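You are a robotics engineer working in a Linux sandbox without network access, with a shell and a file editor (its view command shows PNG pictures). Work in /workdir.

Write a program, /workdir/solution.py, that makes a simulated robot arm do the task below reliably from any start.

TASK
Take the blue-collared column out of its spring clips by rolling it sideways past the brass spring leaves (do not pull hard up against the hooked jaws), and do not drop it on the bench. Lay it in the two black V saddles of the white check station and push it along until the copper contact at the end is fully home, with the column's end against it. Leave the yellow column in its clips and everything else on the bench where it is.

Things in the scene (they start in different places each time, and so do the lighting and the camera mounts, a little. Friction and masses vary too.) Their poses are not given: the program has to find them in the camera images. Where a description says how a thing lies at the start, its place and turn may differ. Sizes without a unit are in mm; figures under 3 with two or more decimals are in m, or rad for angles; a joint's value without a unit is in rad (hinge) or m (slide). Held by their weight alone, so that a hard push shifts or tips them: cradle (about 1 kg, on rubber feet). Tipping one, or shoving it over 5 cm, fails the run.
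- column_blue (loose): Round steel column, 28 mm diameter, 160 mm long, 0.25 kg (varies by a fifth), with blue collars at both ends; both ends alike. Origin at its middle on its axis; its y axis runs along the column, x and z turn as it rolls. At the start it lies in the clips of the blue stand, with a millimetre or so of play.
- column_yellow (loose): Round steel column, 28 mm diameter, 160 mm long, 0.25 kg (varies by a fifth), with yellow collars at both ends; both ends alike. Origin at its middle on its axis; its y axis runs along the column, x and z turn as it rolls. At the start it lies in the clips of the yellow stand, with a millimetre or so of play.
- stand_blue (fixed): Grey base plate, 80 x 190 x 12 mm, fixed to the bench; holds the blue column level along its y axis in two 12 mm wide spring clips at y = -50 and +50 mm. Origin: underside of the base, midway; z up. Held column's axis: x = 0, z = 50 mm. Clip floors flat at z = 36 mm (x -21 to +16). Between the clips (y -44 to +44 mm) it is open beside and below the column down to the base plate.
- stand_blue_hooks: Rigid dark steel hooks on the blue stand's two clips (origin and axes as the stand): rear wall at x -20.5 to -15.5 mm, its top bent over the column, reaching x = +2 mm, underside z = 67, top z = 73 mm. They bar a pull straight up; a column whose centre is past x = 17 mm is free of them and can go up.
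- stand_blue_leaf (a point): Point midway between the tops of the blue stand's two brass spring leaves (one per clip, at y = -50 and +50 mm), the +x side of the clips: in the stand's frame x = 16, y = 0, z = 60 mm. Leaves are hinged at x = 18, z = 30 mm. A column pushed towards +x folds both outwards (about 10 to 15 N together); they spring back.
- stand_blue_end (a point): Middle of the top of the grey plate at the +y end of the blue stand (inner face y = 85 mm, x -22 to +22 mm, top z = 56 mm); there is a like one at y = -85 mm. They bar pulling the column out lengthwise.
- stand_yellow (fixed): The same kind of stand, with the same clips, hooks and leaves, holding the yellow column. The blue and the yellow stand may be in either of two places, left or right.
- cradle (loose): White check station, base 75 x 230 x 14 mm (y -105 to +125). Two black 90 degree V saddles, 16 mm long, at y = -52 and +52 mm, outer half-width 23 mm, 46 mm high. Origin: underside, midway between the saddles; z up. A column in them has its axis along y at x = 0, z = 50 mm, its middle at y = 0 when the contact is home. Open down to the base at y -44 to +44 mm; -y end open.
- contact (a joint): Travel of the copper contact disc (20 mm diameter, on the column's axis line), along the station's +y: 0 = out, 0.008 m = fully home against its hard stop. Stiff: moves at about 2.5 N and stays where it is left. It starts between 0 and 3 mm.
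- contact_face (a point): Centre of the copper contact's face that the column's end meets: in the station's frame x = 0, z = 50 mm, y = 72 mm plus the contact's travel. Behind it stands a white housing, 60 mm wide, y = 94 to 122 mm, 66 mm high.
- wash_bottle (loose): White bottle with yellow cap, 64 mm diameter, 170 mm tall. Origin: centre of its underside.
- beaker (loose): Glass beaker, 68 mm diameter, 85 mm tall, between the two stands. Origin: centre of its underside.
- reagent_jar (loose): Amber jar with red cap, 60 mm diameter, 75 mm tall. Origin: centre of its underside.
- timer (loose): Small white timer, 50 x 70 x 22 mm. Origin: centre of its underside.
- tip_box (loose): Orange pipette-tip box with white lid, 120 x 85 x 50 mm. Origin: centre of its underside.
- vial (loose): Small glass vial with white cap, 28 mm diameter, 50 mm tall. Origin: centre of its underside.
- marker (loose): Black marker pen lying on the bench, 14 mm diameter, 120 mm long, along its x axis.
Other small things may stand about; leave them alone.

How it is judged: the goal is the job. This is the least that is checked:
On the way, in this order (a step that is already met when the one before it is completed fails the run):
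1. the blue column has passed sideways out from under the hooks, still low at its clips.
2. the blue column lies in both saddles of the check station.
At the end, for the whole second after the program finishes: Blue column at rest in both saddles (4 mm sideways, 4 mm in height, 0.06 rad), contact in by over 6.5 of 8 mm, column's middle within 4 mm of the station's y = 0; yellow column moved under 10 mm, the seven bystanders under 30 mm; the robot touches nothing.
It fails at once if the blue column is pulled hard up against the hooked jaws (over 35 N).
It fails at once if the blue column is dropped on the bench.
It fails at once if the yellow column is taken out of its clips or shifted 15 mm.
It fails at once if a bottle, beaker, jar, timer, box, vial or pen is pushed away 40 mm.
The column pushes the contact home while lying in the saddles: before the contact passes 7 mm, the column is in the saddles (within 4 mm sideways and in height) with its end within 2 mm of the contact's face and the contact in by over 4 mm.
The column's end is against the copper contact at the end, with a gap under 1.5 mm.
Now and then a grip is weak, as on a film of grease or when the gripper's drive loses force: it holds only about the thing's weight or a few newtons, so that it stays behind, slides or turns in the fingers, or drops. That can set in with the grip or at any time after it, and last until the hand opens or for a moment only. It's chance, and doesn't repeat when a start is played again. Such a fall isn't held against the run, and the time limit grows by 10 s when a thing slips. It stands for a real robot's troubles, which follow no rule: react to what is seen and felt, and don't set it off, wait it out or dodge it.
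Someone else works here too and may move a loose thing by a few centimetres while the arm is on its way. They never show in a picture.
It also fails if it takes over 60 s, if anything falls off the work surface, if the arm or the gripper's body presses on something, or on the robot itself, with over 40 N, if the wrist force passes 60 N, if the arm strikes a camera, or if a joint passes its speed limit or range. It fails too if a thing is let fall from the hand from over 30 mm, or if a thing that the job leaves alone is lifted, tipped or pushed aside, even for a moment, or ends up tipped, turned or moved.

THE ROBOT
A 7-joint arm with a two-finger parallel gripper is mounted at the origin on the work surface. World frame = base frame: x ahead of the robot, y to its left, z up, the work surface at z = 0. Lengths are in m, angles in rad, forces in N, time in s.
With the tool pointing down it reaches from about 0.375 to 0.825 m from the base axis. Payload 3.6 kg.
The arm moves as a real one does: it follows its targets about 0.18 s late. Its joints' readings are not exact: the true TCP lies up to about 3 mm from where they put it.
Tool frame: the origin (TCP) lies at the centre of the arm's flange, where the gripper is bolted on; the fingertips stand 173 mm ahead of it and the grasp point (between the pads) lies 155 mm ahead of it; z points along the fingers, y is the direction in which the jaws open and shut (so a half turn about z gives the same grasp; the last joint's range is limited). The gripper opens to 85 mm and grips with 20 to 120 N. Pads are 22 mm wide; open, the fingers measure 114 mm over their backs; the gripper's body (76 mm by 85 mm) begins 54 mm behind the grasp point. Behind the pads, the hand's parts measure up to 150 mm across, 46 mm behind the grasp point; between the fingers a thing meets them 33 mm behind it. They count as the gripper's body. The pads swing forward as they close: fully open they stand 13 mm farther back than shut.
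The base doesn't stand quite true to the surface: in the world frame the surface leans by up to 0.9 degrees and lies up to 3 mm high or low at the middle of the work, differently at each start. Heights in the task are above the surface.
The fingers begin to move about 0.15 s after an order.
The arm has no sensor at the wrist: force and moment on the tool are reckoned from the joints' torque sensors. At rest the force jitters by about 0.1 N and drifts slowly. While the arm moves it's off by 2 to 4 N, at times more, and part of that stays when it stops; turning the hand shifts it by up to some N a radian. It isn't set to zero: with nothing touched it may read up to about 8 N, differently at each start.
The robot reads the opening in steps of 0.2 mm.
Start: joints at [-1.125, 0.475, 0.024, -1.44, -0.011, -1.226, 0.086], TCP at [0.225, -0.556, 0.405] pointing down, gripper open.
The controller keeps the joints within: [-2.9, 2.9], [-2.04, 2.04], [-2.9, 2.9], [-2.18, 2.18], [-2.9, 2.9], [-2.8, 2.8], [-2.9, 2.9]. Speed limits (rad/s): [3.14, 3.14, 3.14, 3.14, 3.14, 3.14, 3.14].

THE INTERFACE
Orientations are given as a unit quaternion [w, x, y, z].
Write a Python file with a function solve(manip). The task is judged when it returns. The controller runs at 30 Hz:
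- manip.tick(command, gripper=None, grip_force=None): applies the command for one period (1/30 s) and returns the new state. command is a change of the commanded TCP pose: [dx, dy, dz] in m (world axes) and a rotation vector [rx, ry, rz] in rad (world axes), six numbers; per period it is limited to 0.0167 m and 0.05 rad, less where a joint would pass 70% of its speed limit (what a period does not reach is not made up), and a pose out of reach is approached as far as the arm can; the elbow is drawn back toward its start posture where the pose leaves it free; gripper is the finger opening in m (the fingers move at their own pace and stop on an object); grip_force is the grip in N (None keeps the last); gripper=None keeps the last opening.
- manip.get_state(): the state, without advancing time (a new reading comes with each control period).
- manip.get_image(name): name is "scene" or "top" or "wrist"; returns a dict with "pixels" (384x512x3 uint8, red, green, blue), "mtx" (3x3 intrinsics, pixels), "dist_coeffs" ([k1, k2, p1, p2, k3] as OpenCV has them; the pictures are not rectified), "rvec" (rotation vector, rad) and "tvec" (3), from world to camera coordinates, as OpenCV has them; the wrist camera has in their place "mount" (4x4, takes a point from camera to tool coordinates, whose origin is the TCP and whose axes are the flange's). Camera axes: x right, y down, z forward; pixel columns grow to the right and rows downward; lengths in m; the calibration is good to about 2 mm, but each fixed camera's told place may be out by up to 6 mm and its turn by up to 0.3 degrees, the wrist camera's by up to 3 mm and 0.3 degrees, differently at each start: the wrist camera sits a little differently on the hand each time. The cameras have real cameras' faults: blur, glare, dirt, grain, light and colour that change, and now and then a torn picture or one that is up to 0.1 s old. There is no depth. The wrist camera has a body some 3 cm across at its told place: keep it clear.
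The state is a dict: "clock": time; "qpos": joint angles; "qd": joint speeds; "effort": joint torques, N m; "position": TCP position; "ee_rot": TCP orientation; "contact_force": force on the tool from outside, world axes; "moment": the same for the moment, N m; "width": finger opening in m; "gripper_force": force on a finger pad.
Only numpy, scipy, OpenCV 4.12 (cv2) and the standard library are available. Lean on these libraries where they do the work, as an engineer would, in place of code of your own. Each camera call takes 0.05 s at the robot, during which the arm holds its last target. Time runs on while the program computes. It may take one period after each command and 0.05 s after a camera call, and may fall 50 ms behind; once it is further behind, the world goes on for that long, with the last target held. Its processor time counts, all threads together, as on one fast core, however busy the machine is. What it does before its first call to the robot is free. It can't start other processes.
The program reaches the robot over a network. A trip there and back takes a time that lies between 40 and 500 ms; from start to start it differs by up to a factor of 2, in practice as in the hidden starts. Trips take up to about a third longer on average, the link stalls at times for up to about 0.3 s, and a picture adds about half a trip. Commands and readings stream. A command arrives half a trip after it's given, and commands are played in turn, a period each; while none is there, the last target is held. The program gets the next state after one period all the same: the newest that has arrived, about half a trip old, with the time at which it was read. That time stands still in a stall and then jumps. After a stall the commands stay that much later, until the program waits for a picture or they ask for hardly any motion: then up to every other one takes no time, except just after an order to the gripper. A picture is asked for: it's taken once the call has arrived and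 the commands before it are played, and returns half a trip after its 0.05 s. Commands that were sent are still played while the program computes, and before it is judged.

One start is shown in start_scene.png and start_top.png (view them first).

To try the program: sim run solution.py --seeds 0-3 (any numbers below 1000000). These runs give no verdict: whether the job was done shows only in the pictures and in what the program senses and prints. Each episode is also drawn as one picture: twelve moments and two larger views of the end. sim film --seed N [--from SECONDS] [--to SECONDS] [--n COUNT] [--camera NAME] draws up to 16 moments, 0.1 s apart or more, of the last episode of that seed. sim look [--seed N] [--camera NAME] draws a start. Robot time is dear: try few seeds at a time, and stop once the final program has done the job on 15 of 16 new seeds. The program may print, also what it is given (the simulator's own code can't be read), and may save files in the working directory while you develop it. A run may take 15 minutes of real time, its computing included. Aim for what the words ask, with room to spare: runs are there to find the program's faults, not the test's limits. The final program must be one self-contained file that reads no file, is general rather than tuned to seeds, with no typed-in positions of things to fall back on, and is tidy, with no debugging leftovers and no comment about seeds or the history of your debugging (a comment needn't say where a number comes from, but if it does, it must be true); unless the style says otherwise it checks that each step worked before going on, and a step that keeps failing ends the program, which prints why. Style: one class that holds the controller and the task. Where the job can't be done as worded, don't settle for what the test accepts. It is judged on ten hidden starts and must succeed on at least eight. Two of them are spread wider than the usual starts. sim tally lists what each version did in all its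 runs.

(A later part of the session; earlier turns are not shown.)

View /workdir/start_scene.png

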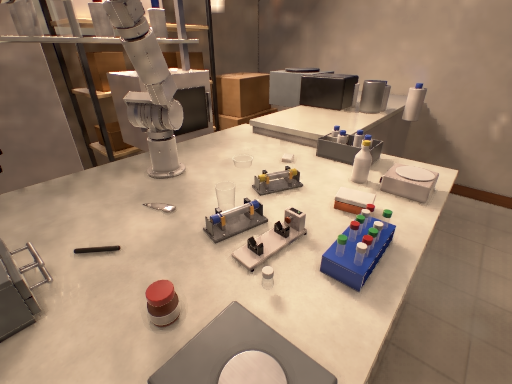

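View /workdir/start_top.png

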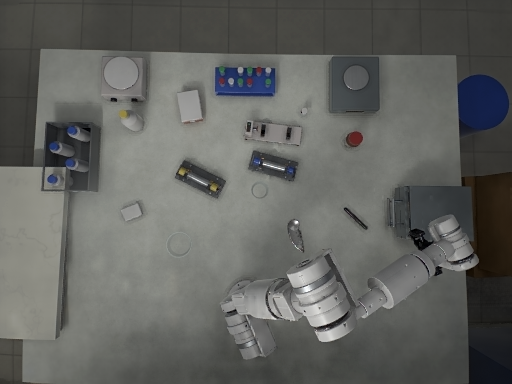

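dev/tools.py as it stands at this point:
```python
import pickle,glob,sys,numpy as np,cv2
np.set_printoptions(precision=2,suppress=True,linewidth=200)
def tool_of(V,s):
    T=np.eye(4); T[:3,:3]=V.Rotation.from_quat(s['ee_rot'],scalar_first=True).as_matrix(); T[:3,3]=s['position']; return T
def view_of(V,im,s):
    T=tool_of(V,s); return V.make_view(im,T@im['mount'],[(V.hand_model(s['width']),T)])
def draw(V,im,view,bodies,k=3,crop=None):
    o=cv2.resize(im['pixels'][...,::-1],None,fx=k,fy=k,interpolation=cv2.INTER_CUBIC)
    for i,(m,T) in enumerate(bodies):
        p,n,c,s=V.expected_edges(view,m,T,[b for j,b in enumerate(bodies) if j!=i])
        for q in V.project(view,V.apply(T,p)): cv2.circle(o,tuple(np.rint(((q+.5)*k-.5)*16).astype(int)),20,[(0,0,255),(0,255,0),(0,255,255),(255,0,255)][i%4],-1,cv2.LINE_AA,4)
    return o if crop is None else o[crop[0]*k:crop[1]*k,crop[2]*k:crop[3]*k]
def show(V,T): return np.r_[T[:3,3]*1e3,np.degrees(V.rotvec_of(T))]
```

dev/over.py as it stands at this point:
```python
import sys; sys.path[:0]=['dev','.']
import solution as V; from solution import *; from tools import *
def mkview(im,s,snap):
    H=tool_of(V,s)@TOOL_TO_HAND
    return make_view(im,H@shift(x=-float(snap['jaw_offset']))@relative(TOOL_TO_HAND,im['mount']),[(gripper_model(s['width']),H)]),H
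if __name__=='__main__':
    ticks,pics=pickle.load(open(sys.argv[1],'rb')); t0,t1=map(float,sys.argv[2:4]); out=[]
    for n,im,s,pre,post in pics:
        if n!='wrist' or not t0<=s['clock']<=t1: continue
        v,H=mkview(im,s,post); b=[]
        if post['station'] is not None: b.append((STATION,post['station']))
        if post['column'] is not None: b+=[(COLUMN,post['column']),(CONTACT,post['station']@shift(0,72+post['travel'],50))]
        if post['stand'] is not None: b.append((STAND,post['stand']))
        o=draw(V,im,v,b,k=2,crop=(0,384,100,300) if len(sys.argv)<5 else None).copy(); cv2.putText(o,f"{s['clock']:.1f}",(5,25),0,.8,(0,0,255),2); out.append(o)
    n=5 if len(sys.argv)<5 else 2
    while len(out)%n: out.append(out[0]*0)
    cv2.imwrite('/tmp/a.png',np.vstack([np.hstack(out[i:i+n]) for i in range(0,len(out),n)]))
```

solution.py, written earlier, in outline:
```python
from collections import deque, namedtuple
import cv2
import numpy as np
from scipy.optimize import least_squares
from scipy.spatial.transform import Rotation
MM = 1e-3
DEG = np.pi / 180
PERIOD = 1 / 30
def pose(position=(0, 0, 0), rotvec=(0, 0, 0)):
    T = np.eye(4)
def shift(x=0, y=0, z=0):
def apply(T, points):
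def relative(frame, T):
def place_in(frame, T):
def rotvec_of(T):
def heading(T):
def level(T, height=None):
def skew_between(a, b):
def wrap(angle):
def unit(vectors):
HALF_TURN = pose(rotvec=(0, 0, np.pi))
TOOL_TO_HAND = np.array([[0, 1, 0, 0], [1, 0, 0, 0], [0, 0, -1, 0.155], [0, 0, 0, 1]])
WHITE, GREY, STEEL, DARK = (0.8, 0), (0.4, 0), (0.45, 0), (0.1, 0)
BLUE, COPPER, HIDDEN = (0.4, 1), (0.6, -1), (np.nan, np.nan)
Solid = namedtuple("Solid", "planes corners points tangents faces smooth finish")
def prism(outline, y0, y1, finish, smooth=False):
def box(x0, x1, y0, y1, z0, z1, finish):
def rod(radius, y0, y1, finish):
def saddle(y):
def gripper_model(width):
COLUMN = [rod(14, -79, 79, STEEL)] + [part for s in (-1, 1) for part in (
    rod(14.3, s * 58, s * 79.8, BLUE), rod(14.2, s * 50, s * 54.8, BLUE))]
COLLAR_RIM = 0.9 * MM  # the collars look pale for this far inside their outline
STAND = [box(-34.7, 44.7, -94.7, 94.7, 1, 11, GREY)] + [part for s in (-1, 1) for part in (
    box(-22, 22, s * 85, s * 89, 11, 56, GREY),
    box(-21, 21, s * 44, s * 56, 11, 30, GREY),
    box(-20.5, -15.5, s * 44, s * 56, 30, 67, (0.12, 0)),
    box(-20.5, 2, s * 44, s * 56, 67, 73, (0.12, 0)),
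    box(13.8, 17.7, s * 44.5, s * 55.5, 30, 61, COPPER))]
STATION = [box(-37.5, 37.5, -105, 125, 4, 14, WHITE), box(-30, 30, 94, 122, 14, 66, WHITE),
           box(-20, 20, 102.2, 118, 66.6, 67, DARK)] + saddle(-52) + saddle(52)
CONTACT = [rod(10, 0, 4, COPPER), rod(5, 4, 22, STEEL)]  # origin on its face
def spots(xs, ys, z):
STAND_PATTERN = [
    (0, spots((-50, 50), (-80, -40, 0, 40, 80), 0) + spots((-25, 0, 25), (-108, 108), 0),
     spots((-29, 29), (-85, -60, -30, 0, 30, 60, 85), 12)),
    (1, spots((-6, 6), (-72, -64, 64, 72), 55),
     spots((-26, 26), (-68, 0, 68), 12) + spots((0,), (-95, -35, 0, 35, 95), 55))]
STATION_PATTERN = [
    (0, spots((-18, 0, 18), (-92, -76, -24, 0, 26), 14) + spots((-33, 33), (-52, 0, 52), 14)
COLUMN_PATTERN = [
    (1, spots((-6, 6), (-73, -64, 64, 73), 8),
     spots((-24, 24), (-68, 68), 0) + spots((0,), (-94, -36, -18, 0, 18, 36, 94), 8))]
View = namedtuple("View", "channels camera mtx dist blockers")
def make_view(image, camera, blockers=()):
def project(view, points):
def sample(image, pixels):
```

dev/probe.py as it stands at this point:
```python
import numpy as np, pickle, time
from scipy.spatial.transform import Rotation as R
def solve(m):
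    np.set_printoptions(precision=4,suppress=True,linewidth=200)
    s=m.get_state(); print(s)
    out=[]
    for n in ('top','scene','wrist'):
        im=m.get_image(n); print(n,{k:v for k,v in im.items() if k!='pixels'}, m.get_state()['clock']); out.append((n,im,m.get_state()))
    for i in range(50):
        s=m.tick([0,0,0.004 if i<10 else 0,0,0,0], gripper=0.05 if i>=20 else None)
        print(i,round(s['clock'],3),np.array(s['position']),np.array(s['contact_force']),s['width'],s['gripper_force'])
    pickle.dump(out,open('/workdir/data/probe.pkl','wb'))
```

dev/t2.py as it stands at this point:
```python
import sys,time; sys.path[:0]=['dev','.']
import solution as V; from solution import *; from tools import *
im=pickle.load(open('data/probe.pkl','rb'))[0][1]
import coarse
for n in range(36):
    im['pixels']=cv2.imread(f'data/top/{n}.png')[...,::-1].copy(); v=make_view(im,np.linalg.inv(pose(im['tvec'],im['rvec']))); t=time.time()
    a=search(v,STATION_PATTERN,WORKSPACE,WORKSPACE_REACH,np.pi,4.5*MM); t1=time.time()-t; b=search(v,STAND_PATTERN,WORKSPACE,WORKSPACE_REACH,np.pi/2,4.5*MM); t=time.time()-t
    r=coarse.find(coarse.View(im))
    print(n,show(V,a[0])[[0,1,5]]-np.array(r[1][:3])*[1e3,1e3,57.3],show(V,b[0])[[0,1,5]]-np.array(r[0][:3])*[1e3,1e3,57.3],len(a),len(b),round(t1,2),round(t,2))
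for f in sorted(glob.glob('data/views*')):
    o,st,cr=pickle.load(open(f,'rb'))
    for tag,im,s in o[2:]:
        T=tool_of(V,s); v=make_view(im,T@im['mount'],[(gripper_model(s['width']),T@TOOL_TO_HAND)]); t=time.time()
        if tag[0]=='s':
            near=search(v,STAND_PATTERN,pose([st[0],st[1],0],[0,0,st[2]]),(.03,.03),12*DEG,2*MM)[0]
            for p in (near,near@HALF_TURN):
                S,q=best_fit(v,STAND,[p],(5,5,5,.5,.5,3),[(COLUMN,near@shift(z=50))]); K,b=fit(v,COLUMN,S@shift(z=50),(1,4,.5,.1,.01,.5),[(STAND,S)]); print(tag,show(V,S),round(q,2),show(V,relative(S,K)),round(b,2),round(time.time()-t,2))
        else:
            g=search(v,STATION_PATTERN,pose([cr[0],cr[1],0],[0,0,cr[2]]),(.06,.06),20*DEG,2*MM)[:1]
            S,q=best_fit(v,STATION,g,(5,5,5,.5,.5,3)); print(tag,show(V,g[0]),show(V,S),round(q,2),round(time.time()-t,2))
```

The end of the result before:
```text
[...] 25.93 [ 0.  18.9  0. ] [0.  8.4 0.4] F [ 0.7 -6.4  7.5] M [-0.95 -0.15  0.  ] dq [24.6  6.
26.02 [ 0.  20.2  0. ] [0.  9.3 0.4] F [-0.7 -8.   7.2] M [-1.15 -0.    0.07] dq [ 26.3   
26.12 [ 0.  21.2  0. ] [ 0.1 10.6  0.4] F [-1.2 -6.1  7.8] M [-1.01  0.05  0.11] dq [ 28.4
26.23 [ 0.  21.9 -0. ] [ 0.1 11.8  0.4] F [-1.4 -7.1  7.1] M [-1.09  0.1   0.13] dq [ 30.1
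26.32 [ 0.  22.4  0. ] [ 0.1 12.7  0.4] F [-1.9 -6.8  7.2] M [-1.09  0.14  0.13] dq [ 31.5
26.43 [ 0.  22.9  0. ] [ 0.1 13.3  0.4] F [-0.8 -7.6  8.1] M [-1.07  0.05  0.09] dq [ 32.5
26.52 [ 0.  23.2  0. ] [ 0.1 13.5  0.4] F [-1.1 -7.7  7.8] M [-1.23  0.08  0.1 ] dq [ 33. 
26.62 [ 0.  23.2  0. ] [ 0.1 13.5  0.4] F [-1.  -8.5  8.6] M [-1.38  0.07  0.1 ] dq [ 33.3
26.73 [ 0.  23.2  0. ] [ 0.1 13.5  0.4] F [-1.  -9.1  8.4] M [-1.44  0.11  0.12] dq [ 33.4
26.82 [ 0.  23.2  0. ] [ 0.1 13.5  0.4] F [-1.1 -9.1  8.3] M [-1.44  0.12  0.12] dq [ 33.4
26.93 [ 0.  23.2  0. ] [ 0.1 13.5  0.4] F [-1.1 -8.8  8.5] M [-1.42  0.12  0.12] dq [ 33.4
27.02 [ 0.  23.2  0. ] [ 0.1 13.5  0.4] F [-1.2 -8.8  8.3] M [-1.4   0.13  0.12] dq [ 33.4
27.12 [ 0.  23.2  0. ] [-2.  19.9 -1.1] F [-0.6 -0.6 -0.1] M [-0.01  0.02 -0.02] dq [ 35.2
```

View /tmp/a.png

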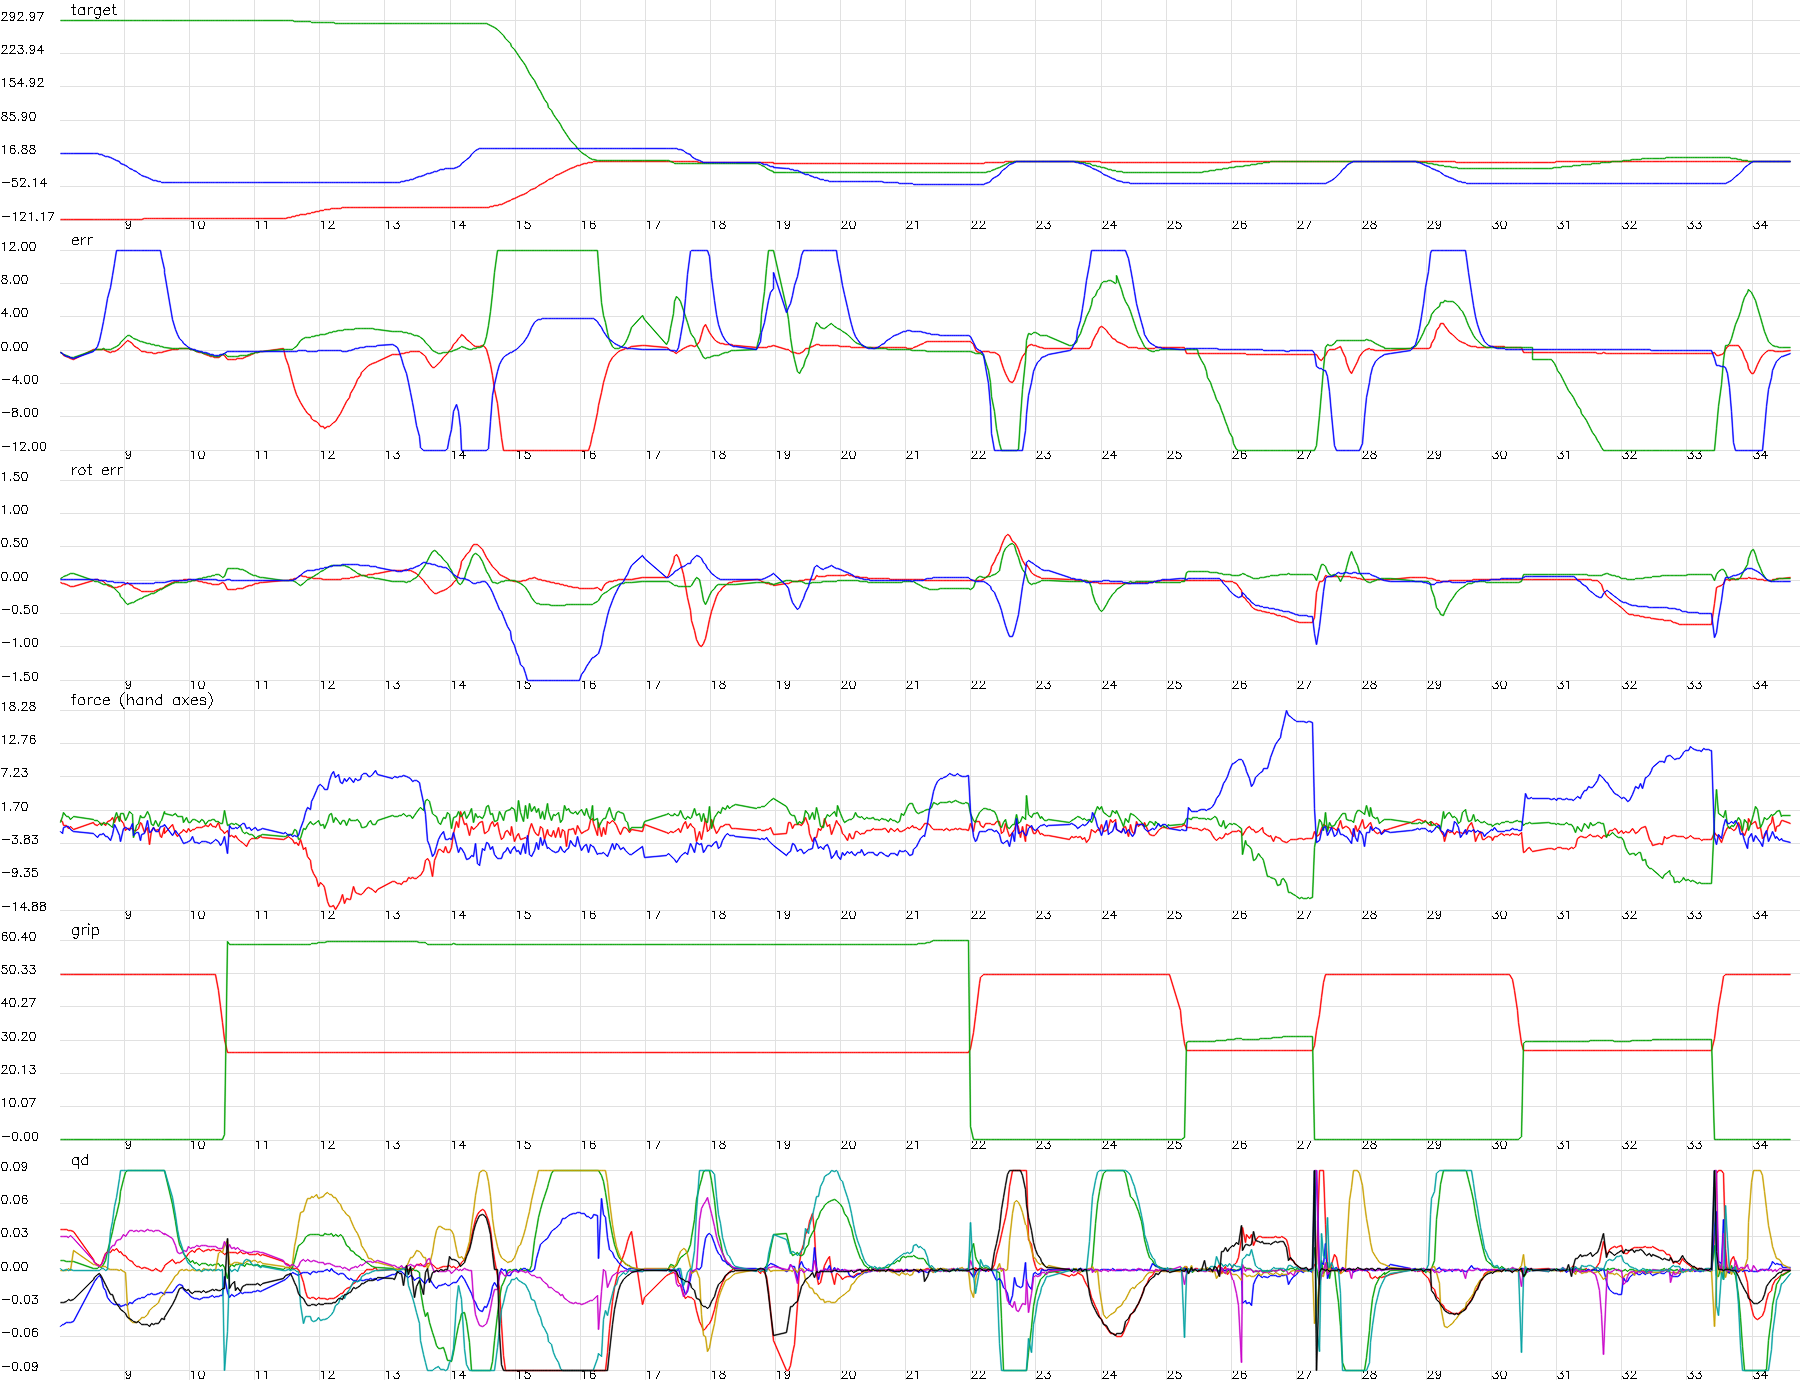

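```bash
cd /workdir; cat > dev/resid.py <<'E'
import sys; sys.path[:0]=['dev','.']
import solution as V; from solution import *; from tools import *; from over import mkview
from collections import defaultdict
G=defaultdict(list); Q=defaultdict(list)
for f in sys.argv[1:]:
    ticks,pics=pickle.load(open(f,'rb'))
    for n,im,s,pre,post in pics:
        if n!='wrist' or post['column'] is None or s['clock']>35: continue
        v,H=mkview(im,s,pre); K=post['column']; oth=[(STAND,post['stand']),(STATION,post['station'])]
        if s['width']<.035: kind='held'; K,q=fit(v,COLUMN,K,(2,2,2,.3,.01,.5),oth)
        elif np.linalg.norm(place_in(post['station'],K)[:2])<30:
            kind='seat'; K,q=fit(v,COLUMN,post['station']@shift(0,place_in(post['station'],K)[1],50),(.3,3,.01,.01,.01,.1),oth,(4,2))
        else: kind='stand'; K,q=fit(v,COLUMN,post['stand']@shift(0,place_in(post['stand'],K)[1],50),(1,3,.01,.01,.01,.3),oth,(4,2))
        Q[kind].append(q)
        p,nr,c,sg=expected_edges(v,COLUMN,K,oth); w=apply(K,p); px=project(v,w); off,st=find_edges(v,px,nr,c,sg,4)
        ring=np.abs(nr[:,1])>.0
        dy=np.sum((project(v,apply(K,p+[0,MM,0]))-px)*nr,1); dr=np.sum((project(v,apply(K,p+unit(p*[1,0,1])*MM))-px)*nr,1)
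        for i in range(len(p)):
            y=round(p[i,1]*1e3,1); isr=np.sum(np.abs(p[:,1]-p[i,1])<1e-7)>4
            if isr and abs(dy[i])>.5: G[kind,'ring',y].append((off[i]/dy[i],off[i],st[i]))
            elif not isr: G[kind,'side','blue' if c[i] else 'steel','R' if p[i,0]*(K[:3,0]@H[:3,0])>0 else 'L'].append((off[i]/dr[i],off[i],st[i]))
for k in sorted(G,key=str):
    a=np.array(G[k]); print(k,len(a),'mm',np.percentile(a[:,0],[25,50,75]),'agree',np.mean(np.abs(a[:,1])<1.2).round(2),'str',np.percentile(a[:,2],[10,50]))
for k in Q: print(k,np.round(Q[k],2))
E
python3 dev/resid.py data/run_*.pkl; python3 dev/over.py data/run_21500556.pkl 11 36
```

View /tmp/a.png

```text
('held', 'ring', np.float64(50.0)) 403 mm [-0.36 -0.25 -0.08] agree 0.88 str [0.04 0.08]
('held', 'ring', np.float64(54.8)) 450 mm [-0.13  0.04  0.28] agree 0.8 str [0.04 0.08]
('held', 'ring', np.float64(58.0)) 474 mm [0.12 0.24 0.48] agree 0.71 str [0.03 0.08]
('held', 'ring', np.float64(79.8)) 1008 mm [-0.13 -0.01  0.11] agree 0.96 str [0.02 0.08]
('held', 'side', 'blue', 'L') 245 mm [-0.02  0.11  0.38] agree 0.75 str [0.04 0.07]
('held', 'side', 'blue', 'R') 238 mm [-0.37  0.23  0.72] agree 0.37 str [0.03 0.04]
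('held', 'side', 'steel', 'L') 103 mm [-0.35 -0.21 -0.05] agree 0.88 str [0.06 0.13]
('held', 'side', 'steel', 'R') 60 mm [-0.96 -0.83 -0.64] agree 0.13 str [0.03 0.13]
('seat', 'ring', np.float64(-50.0)) 129 mm [0.27 0.57 1.49] agree 0.67 str [0.02 0.07]
('seat', 'ring', np.float64(-54.8)) 101 mm [0.13 0.36 0.62] agree 0.9 str [0.05 0.07]
('seat', 'ring', np.float64(-58.0)) 83 mm [-4.31  0.02  0.32] agree 0.61 str [0.   0.03]
('seat', 'ring', np.float64(50.0)) 254 mm [-0.42 -0.33 -0.1 ] agree 0.96 str [0.05 0.08]
('seat', 'ring', np.float64(54.8)) 269 mm [-0.17 -0.01  0.32] agree 0.9 str [0.04 0.08]
('seat', 'ring', np.float64(58.0)) 260 mm [0.11 0.26 0.72] agree 0.78 str [0.04 0.08]
('seat', 'ring', np.float64(79.8)) 327 mm [-1.71 -1.08 -0.12] agree 0.17 str [0.   0.04]
('seat', 'side', 'blue', 'L') 162 mm [0.02 0.19 0.43] agree 0.84 str [0.05 0.06]
('seat', 'side', 'blue', 'R') 193 mm [-0.51 -0.01  0.35] agree 0.66 str [0.   0.04]
('seat', 'side', 'steel', 'L') 253 mm [-0.64 -0.5  -0.3 ] agree 0.74 str [0.08 0.13]
('seat', 'side', 'steel', 'R') 221 mm [-1.18 -0.91 -0.74] agree 0.24 str [0.02 0.07]
('stand', 'ring', np.float64(-50.0)) 110 mm [0.04 0.55 1.24] agree 0.74 str [0.01 0.06]
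('stand', 'ring', np.float64(-54.8)) 87 mm [-0.04  0.14  0.33] agree 1.0 str [0.05 0.06]
('stand', 'ring', np.float64(-58.0)) 84 mm [-0.67 -0.47 -0.17] agree 0.87 str [0.02 0.06]
('stand', 'ring', np.float64(-79.8)) 178 mm [0.46 0.7  1.14] agree 0.82 str [0.06 0.08]
('stand', 'ring', np.float64(50.0)) 90 mm [-0.38 -0.27 -0.11] agree 0.99 str [0.05 0.08]
('stand', 'ring', np.float64(54.8)) 203 mm [-0.27  0.04  0.42] agree 0.77 str [0.01 0.05]
('stand', 'ring', np.float64(58.0)) 240 mm [0.15 0.29 0.61] agree 0.81 str [0.04 0.08]
('stand', 'ring', np.float64(79.8)) 349 mm [-1.08 -0.65 -0.22] agree 0.61 str [0.02 0.08]
('stand', 'side', 'blue', 'L') 140 mm [-0.37 -0.12  0.14] agree 0.89 str [0.03 0.06]
('stand', 'side', 'blue', 'R') 159 mm [-0.41 -0.13  0.1 ] agree 0.81 str [0.03 0.06]
('stand', 'side', 'steel', 'L') 50 mm [0.45 1.43 2.25] agree 0.34 str [0.   0.07]
stand [0.74 0.74 0.65 0.64 0.85 0.71 0.66 0.67]
held [0.73 0.73 0.74 0.74 0.75 0.69 0.7  0.71 0.7  0.74 0.76 0.77 0.74 0.8  0.82 0.74 0.76]
seat [0.63 0.61 0.66 0.65 0.56 0.63 0.54 0.61 0.67]
```

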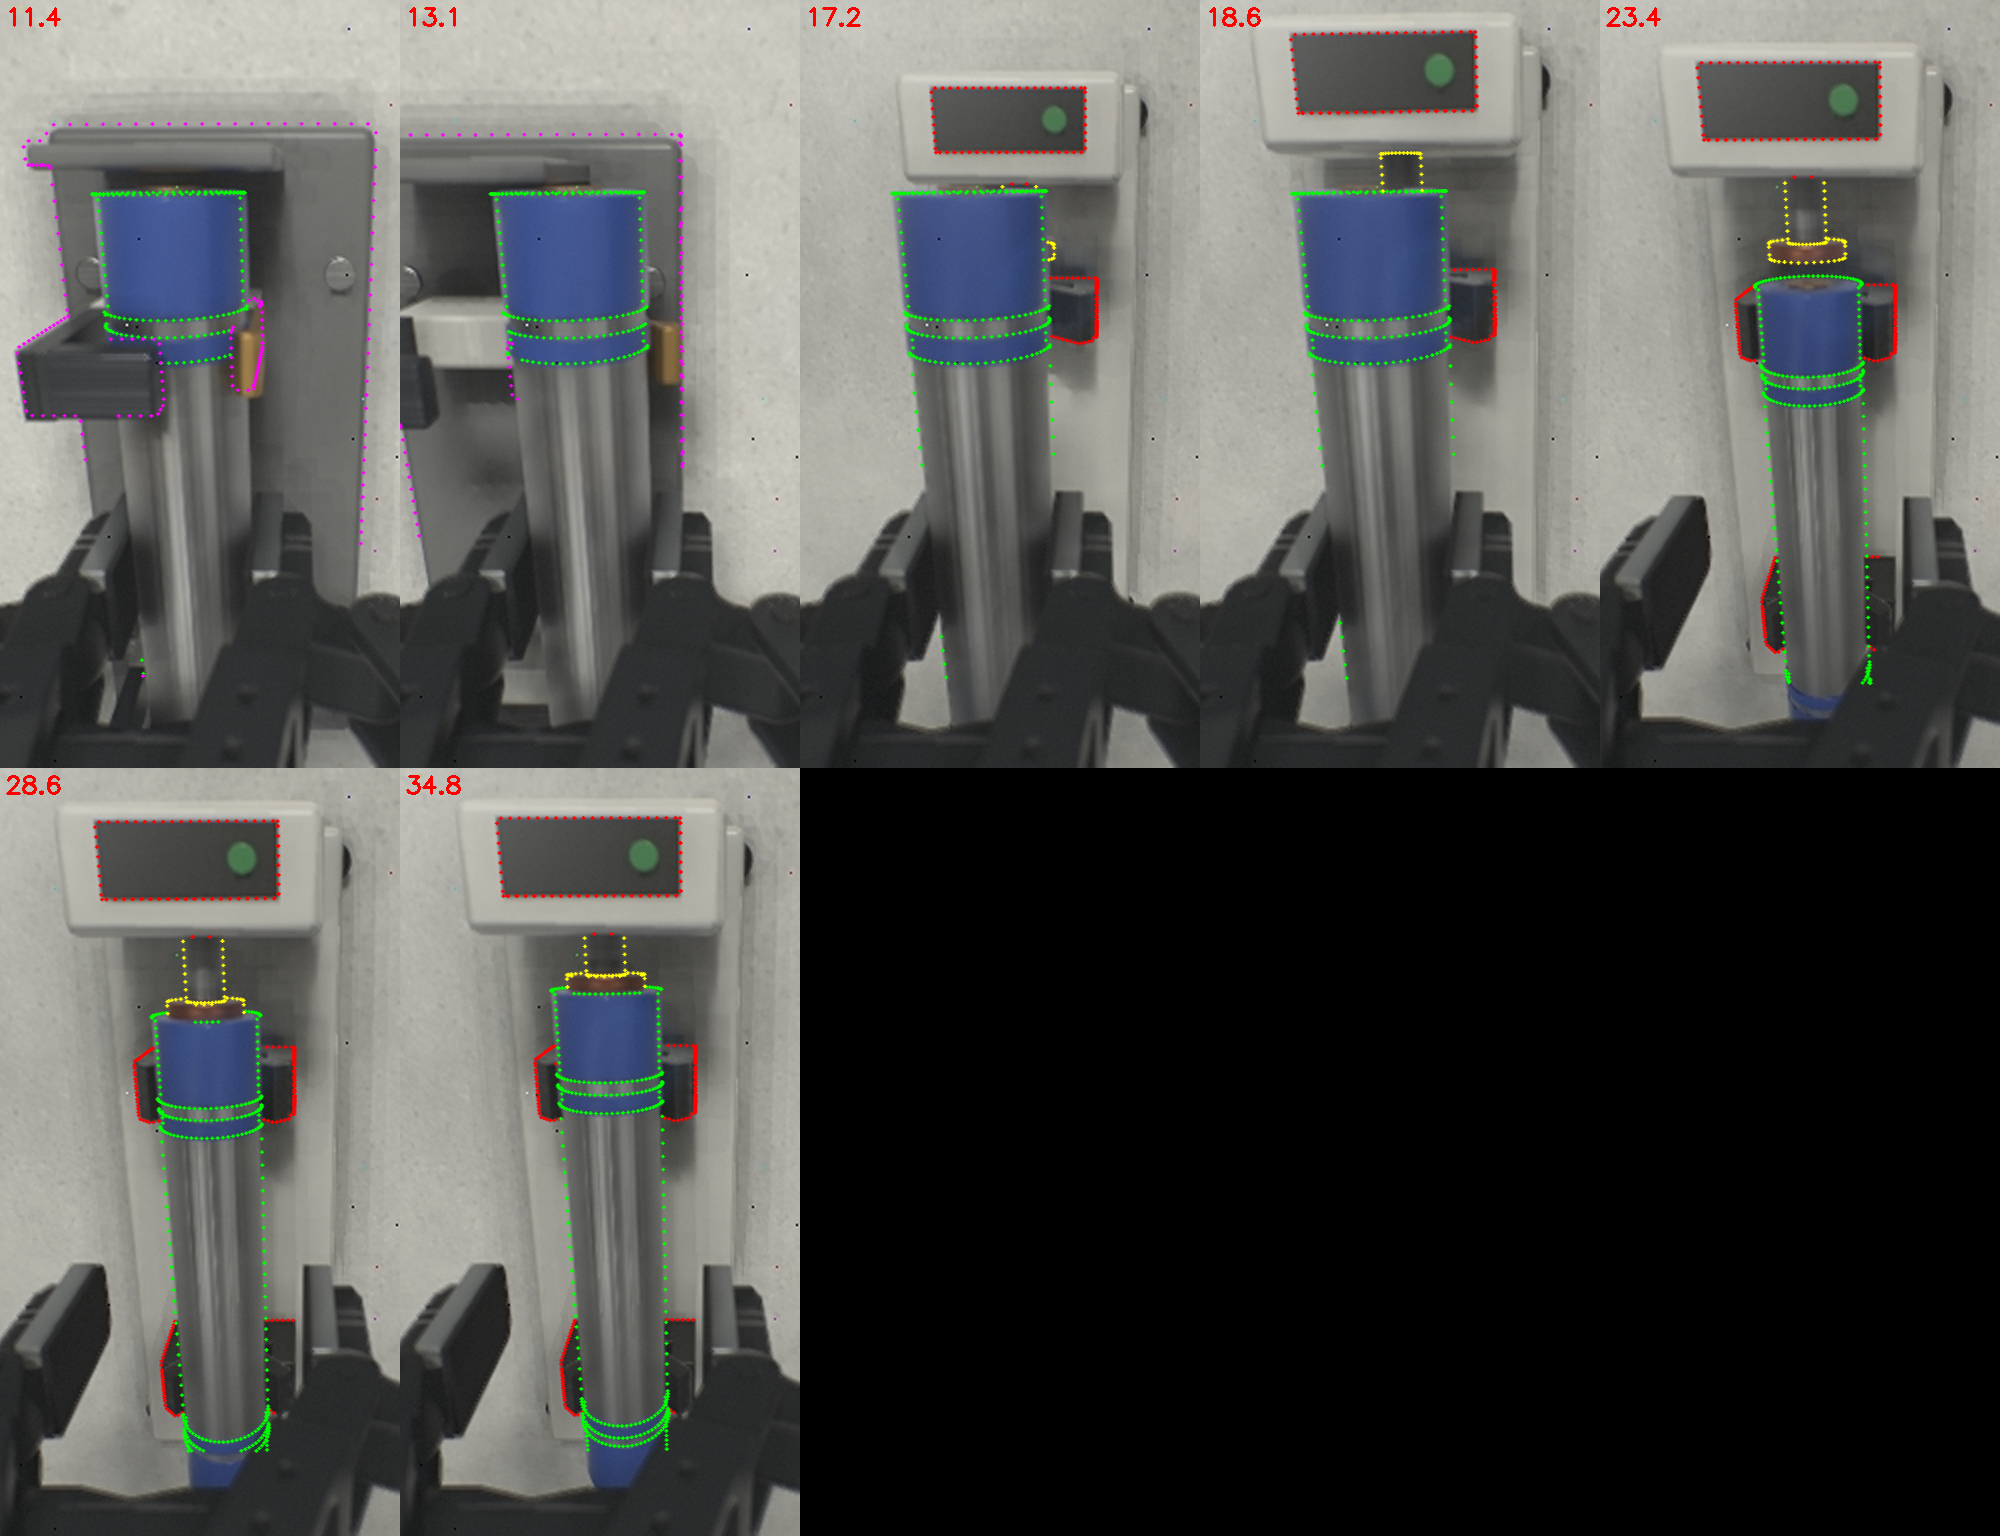

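```bash
cd /workdir; (for s in $(seq 36 75); do f=$(sim look --seed $s --camera top | sed 's/picture: //'); cp $f data/top/$s.png; done); cat > dev/t3.py <<'E'
import sys,time; sys.path[:0]=['dev','.']
import solution as V; from solution import *; from tools import *
im=pickle.load(open('data/probe.pkl','rb'))[0][1]
CAP=[(1,spots((-26,26),(-26,0,26),165)+spots((0,),(-30,30),165),spots((-5,0,5),(-5,0,5),165))]
rows=[];ims=[]
for n in range(76):
    im['pixels']=cv2.imread(f'data/top/{n}.png')[...,::-1].copy(); v=make_view(im,np.linalg.inv(pose(im['tvec'],im['rvec'])))
    a=search(v,STATION_PATTERN,WORKSPACE,WORKSPACE_REACH,np.pi,4.5*MM)[0]; b=search(v,STAND_PATTERN,WORKSPACE,WORKSPACE_REACH,np.pi/2,4.5*MM)[0]
    c=search(v,CAP,shift(700,450),(.1,.12),0,4.5*MM)[0]
    p=place_in(b,c); print(n,show(V,a)[[0,1,5]],show(V,b)[[0,1,5]],show(V,c)[:2],p[:2].round(),round(np.hypot(p[0]-47,p[1]-83)))
    o=im['pixels'][...,::-1].copy()
    for T,cc in ((a,(0,0,255)),(b,(255,0,0))):
        q=project(v,apply(T,np.array([[0,0,.04],[0,.1,.04]]))).astype(int); cv2.line(o,q[0],q[1],cc,1)
    if n>=36: ims.append(o[70:240,100:400])
cv2.imwrite('/tmp/a.png',np.vstack([np.hstack(ims[i:i+5]) for i in range(0,40,5)]))
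E
OMP_NUM_THREADS=1 python3 dev/t3.py | awk '{print $NF, $0}' | sort -n | head -24
```

View /tmp/a.png

```text
61 21 [666. -72.   0.] [567.   306.   -15.88] [691. 396.] [ 95. 120.] 61
86 11 [540.   -81.    15.88] [535.5  252.   -15.88] [673. 369.] [100. 150.] 86
89 6 [531. -36.   0.] [553.5  301.5   -5.29] [619. 468.] [ 50. 172.] 89
109 71 [576.    31.5   -5.29] [486.   279.     5.29] [623.5 414. ] [149. 122.] 109
111 36 [621.   -40.5   10.59] [477.   346.5   -5.29] [641.5 441. ] [155. 109.] 111
120 69 [630.    76.5  -15.88] [490.5  229.5    5.29] [641.5 360. ] [162. 116.] 120
129 23 [670.5  -49.5  -21.18] [495.   310.5  -15.88] [691.  391.5] [166. 132.] 129
132 38 [ 639.  -130.5    0. ] [495. 288.   0.] [673. 387.] [178.  99.] 132
133 41 [706.5  -36.   -10.59] [589.5  315.    10.59] [740.5 463.5] [176. 118.] 133
142 29 [544.5  -72.    15.88] [526.5  220.5   -5.29] [650.5 423. ] [105. 213.] 142
147 17 [634.5  -67.5  -15.88] [459.   216.    -5.29] [655. 333.] [184. 135.] 147
148 68 [603.    67.5  -10.59] [459.   216.     5.29] [637.  355.5] [190. 122.] 148
164 45 [657.    76.5  -15.88] [522.   148.5   10.59] [646.  373.5] [163. 198.] 164
164 8 [621.    -4.5   10.59] [526.5  391.5   10.59] [691. 387.] [161. -35.] 164
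173 49 [715.5   27.    10.59] [571.5  148.5    5.29] [686.5 391.5] [137. 231.] 173
176 50 [670.5   49.5   -5.29] [490.5  369.    15.88] [677.5 400.5] [188. -21.] 176
184 2 [ 594.   -112.5   -10.59] [504.   180.   -15.88] [686.5 391.5] [118. 253.] 184
192 25 [ 598.5  -130.5    -5.29] [481.5 162.    0. ] [682. 360.] [200. 198.] 192
192 48 [679.5  -94.5  -21.18] [594.   103.5    5.29] [731.5 355.5] [160. 238.] 192
205 15 [679.5  -36.   -10.59] [585.   135.   -15.88] [704.5 400.5] [ 42. 288.] 205
210 10 [706.5  -72.   -10.59] [436.5  207.   -15.88] [686.5 378. ] [194. 233.] 210
212 70 [ 598.5  -162.    -15.88] [427.5  297.    15.88] [655.  445.5] [259.  81.] 212
217 42 [625.5  -22.5    5.29] [463.5  324.     5.29] [718. 387.] [259.  39.] 217
222 28 [571.5  -13.5  -15.88] [400.5  324.   -15.88] [686.5 351. ] [268. 104.] 222
```

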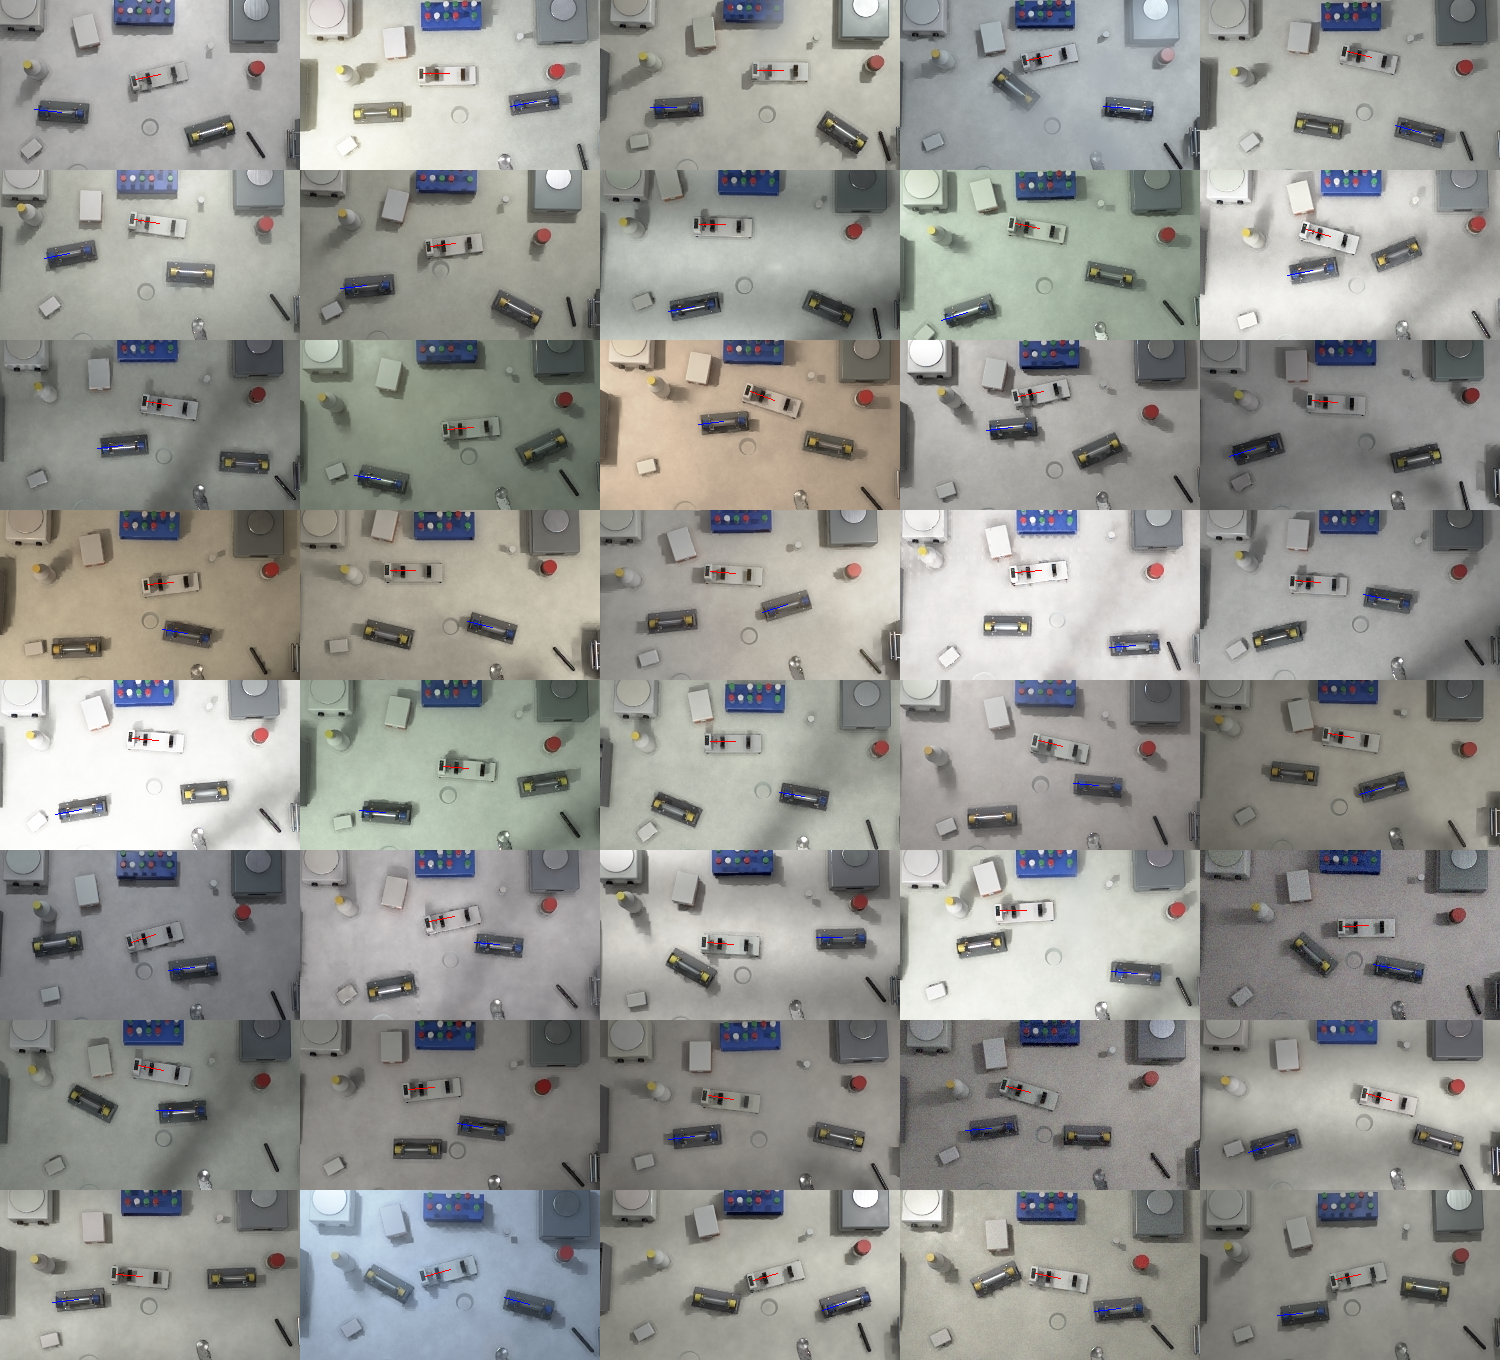

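```bash
cd /workdir; cat > dev/t4.py <<'E'
import sys,time; sys.path[:0]=['dev','.']
import solution as V; from solution import *; from tools import *
im=pickle.load(open('data/probe.pkl','rb'))[0][1]
ring=lambda r,z:[(r*MM*np.cos(a),r*MM*np.sin(a),z*MM) for a in np.arange(24)*np.pi/12]
P=[(0,ring(22,85)+ring(43,85),ring(33,85))]
rows=[]
for n in range(76):
    im['pixels']=cv2.imread(f'data/top/{n}.png')[...,::-1].copy(); v=make_view(im,np.linalg.inv(pose(im['tvec'],im['rvec'])))
    a=search(v,STATION_PATTERN,WORKSPACE,WORKSPACE_REACH,np.pi,4.5*MM)[0]; b=search(v,STAND_PATTERN,WORKSPACE,WORKSPACE_REACH,np.pi/2,4.5*MM)[0]
    c=search(v,P,shift(460,0),(.08,.08),0,2*MM,[(STATION,a),(STAND,b)])
    if not c: print(n,'none'); continue
    c=c[0]; p,q=place_in(a,c)[:2],place_in(b,c)[:2]
    cl=lambda p,y0,y1,x:np.hypot(max(abs(p[0]-x)-56,0),max(y0-p[1],p[1]-y1,0))-34
    rows.append((min(cl(p,-28,24,0),cl(q,-14,14,0)),n,p.round(),q.round(),show(V,c)[:2]))
for r in sorted(rows,key=lambda r:r[0])[:12]: print(r)
ims=[cv2.resize(cv2.imread(f'data/top/{r[1]}.png')[120:220,190:320],None,fx=4,fy=4,interpolation=cv2.INTER_CUBIC) for r in sorted(rows,key=lambda r:r[0])[:6]]
cv2.imwrite('/tmp/a.png',np.vstack([np.hstack(ims[:3]),np.hstack(ims[3:])]))
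E
OMP_NUM_THREADS=1 python3 dev/t4.py
```

View /tmp/a.png

```text
0 none
11 none
18 none
35 none
42 none
52 none
54 none
62 none
69 none
(np.float64(-34.0), 31, array([ 2., 10.]), array([104., 443.]), array([540.,  78.]))
(np.float64(12.771093378839723), 28, array([-20., -75.]), array([ 237., -353.]), array([532., -80.]))
(np.float64(17.0), 20, array([-21., -79.]), array([ 74., 241.]), array([528.,  20.]))
(np.float64(18.0), 66, array([-180.,  -40.]), array([-22.,  66.]), array([536., -60.]))
(np.float64(19.613745112065416), 67, array([-179., -103.]), array([-19.,  68.]), array([484., -56.]))
(np.float64(22.575974320786443), 45, array([-112.,  -32.]), array([  4., -75.]), array([540.,  76.]))
(np.float64(25.40752396744267), 30, array([-288.,  104.]), array([-10., -73.]), array([384.,  70.]))
(np.float64(25.614164760854806), 47, array([-115.,   33.]), array([ 146., -317.]), array([454., -68.]))
(np.float64(25.628585977200274), 26, array([-297.,   61.]), array([-13., -74.]), array([426.,  74.]))
(np.float64(26.0), 6, array([ 9., 84.]), array([  10., -254.]), array([540.,  48.]))
(np.float64(27.575830414830264), 46, array([-157.,   92.]), array([ 14., -76.]), array([520.,  34.]))
(np.float64(27.718306246033983), 71, array([-117.,  -36.]), array([ -55., -269.]), array([456.,   6.]))
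```

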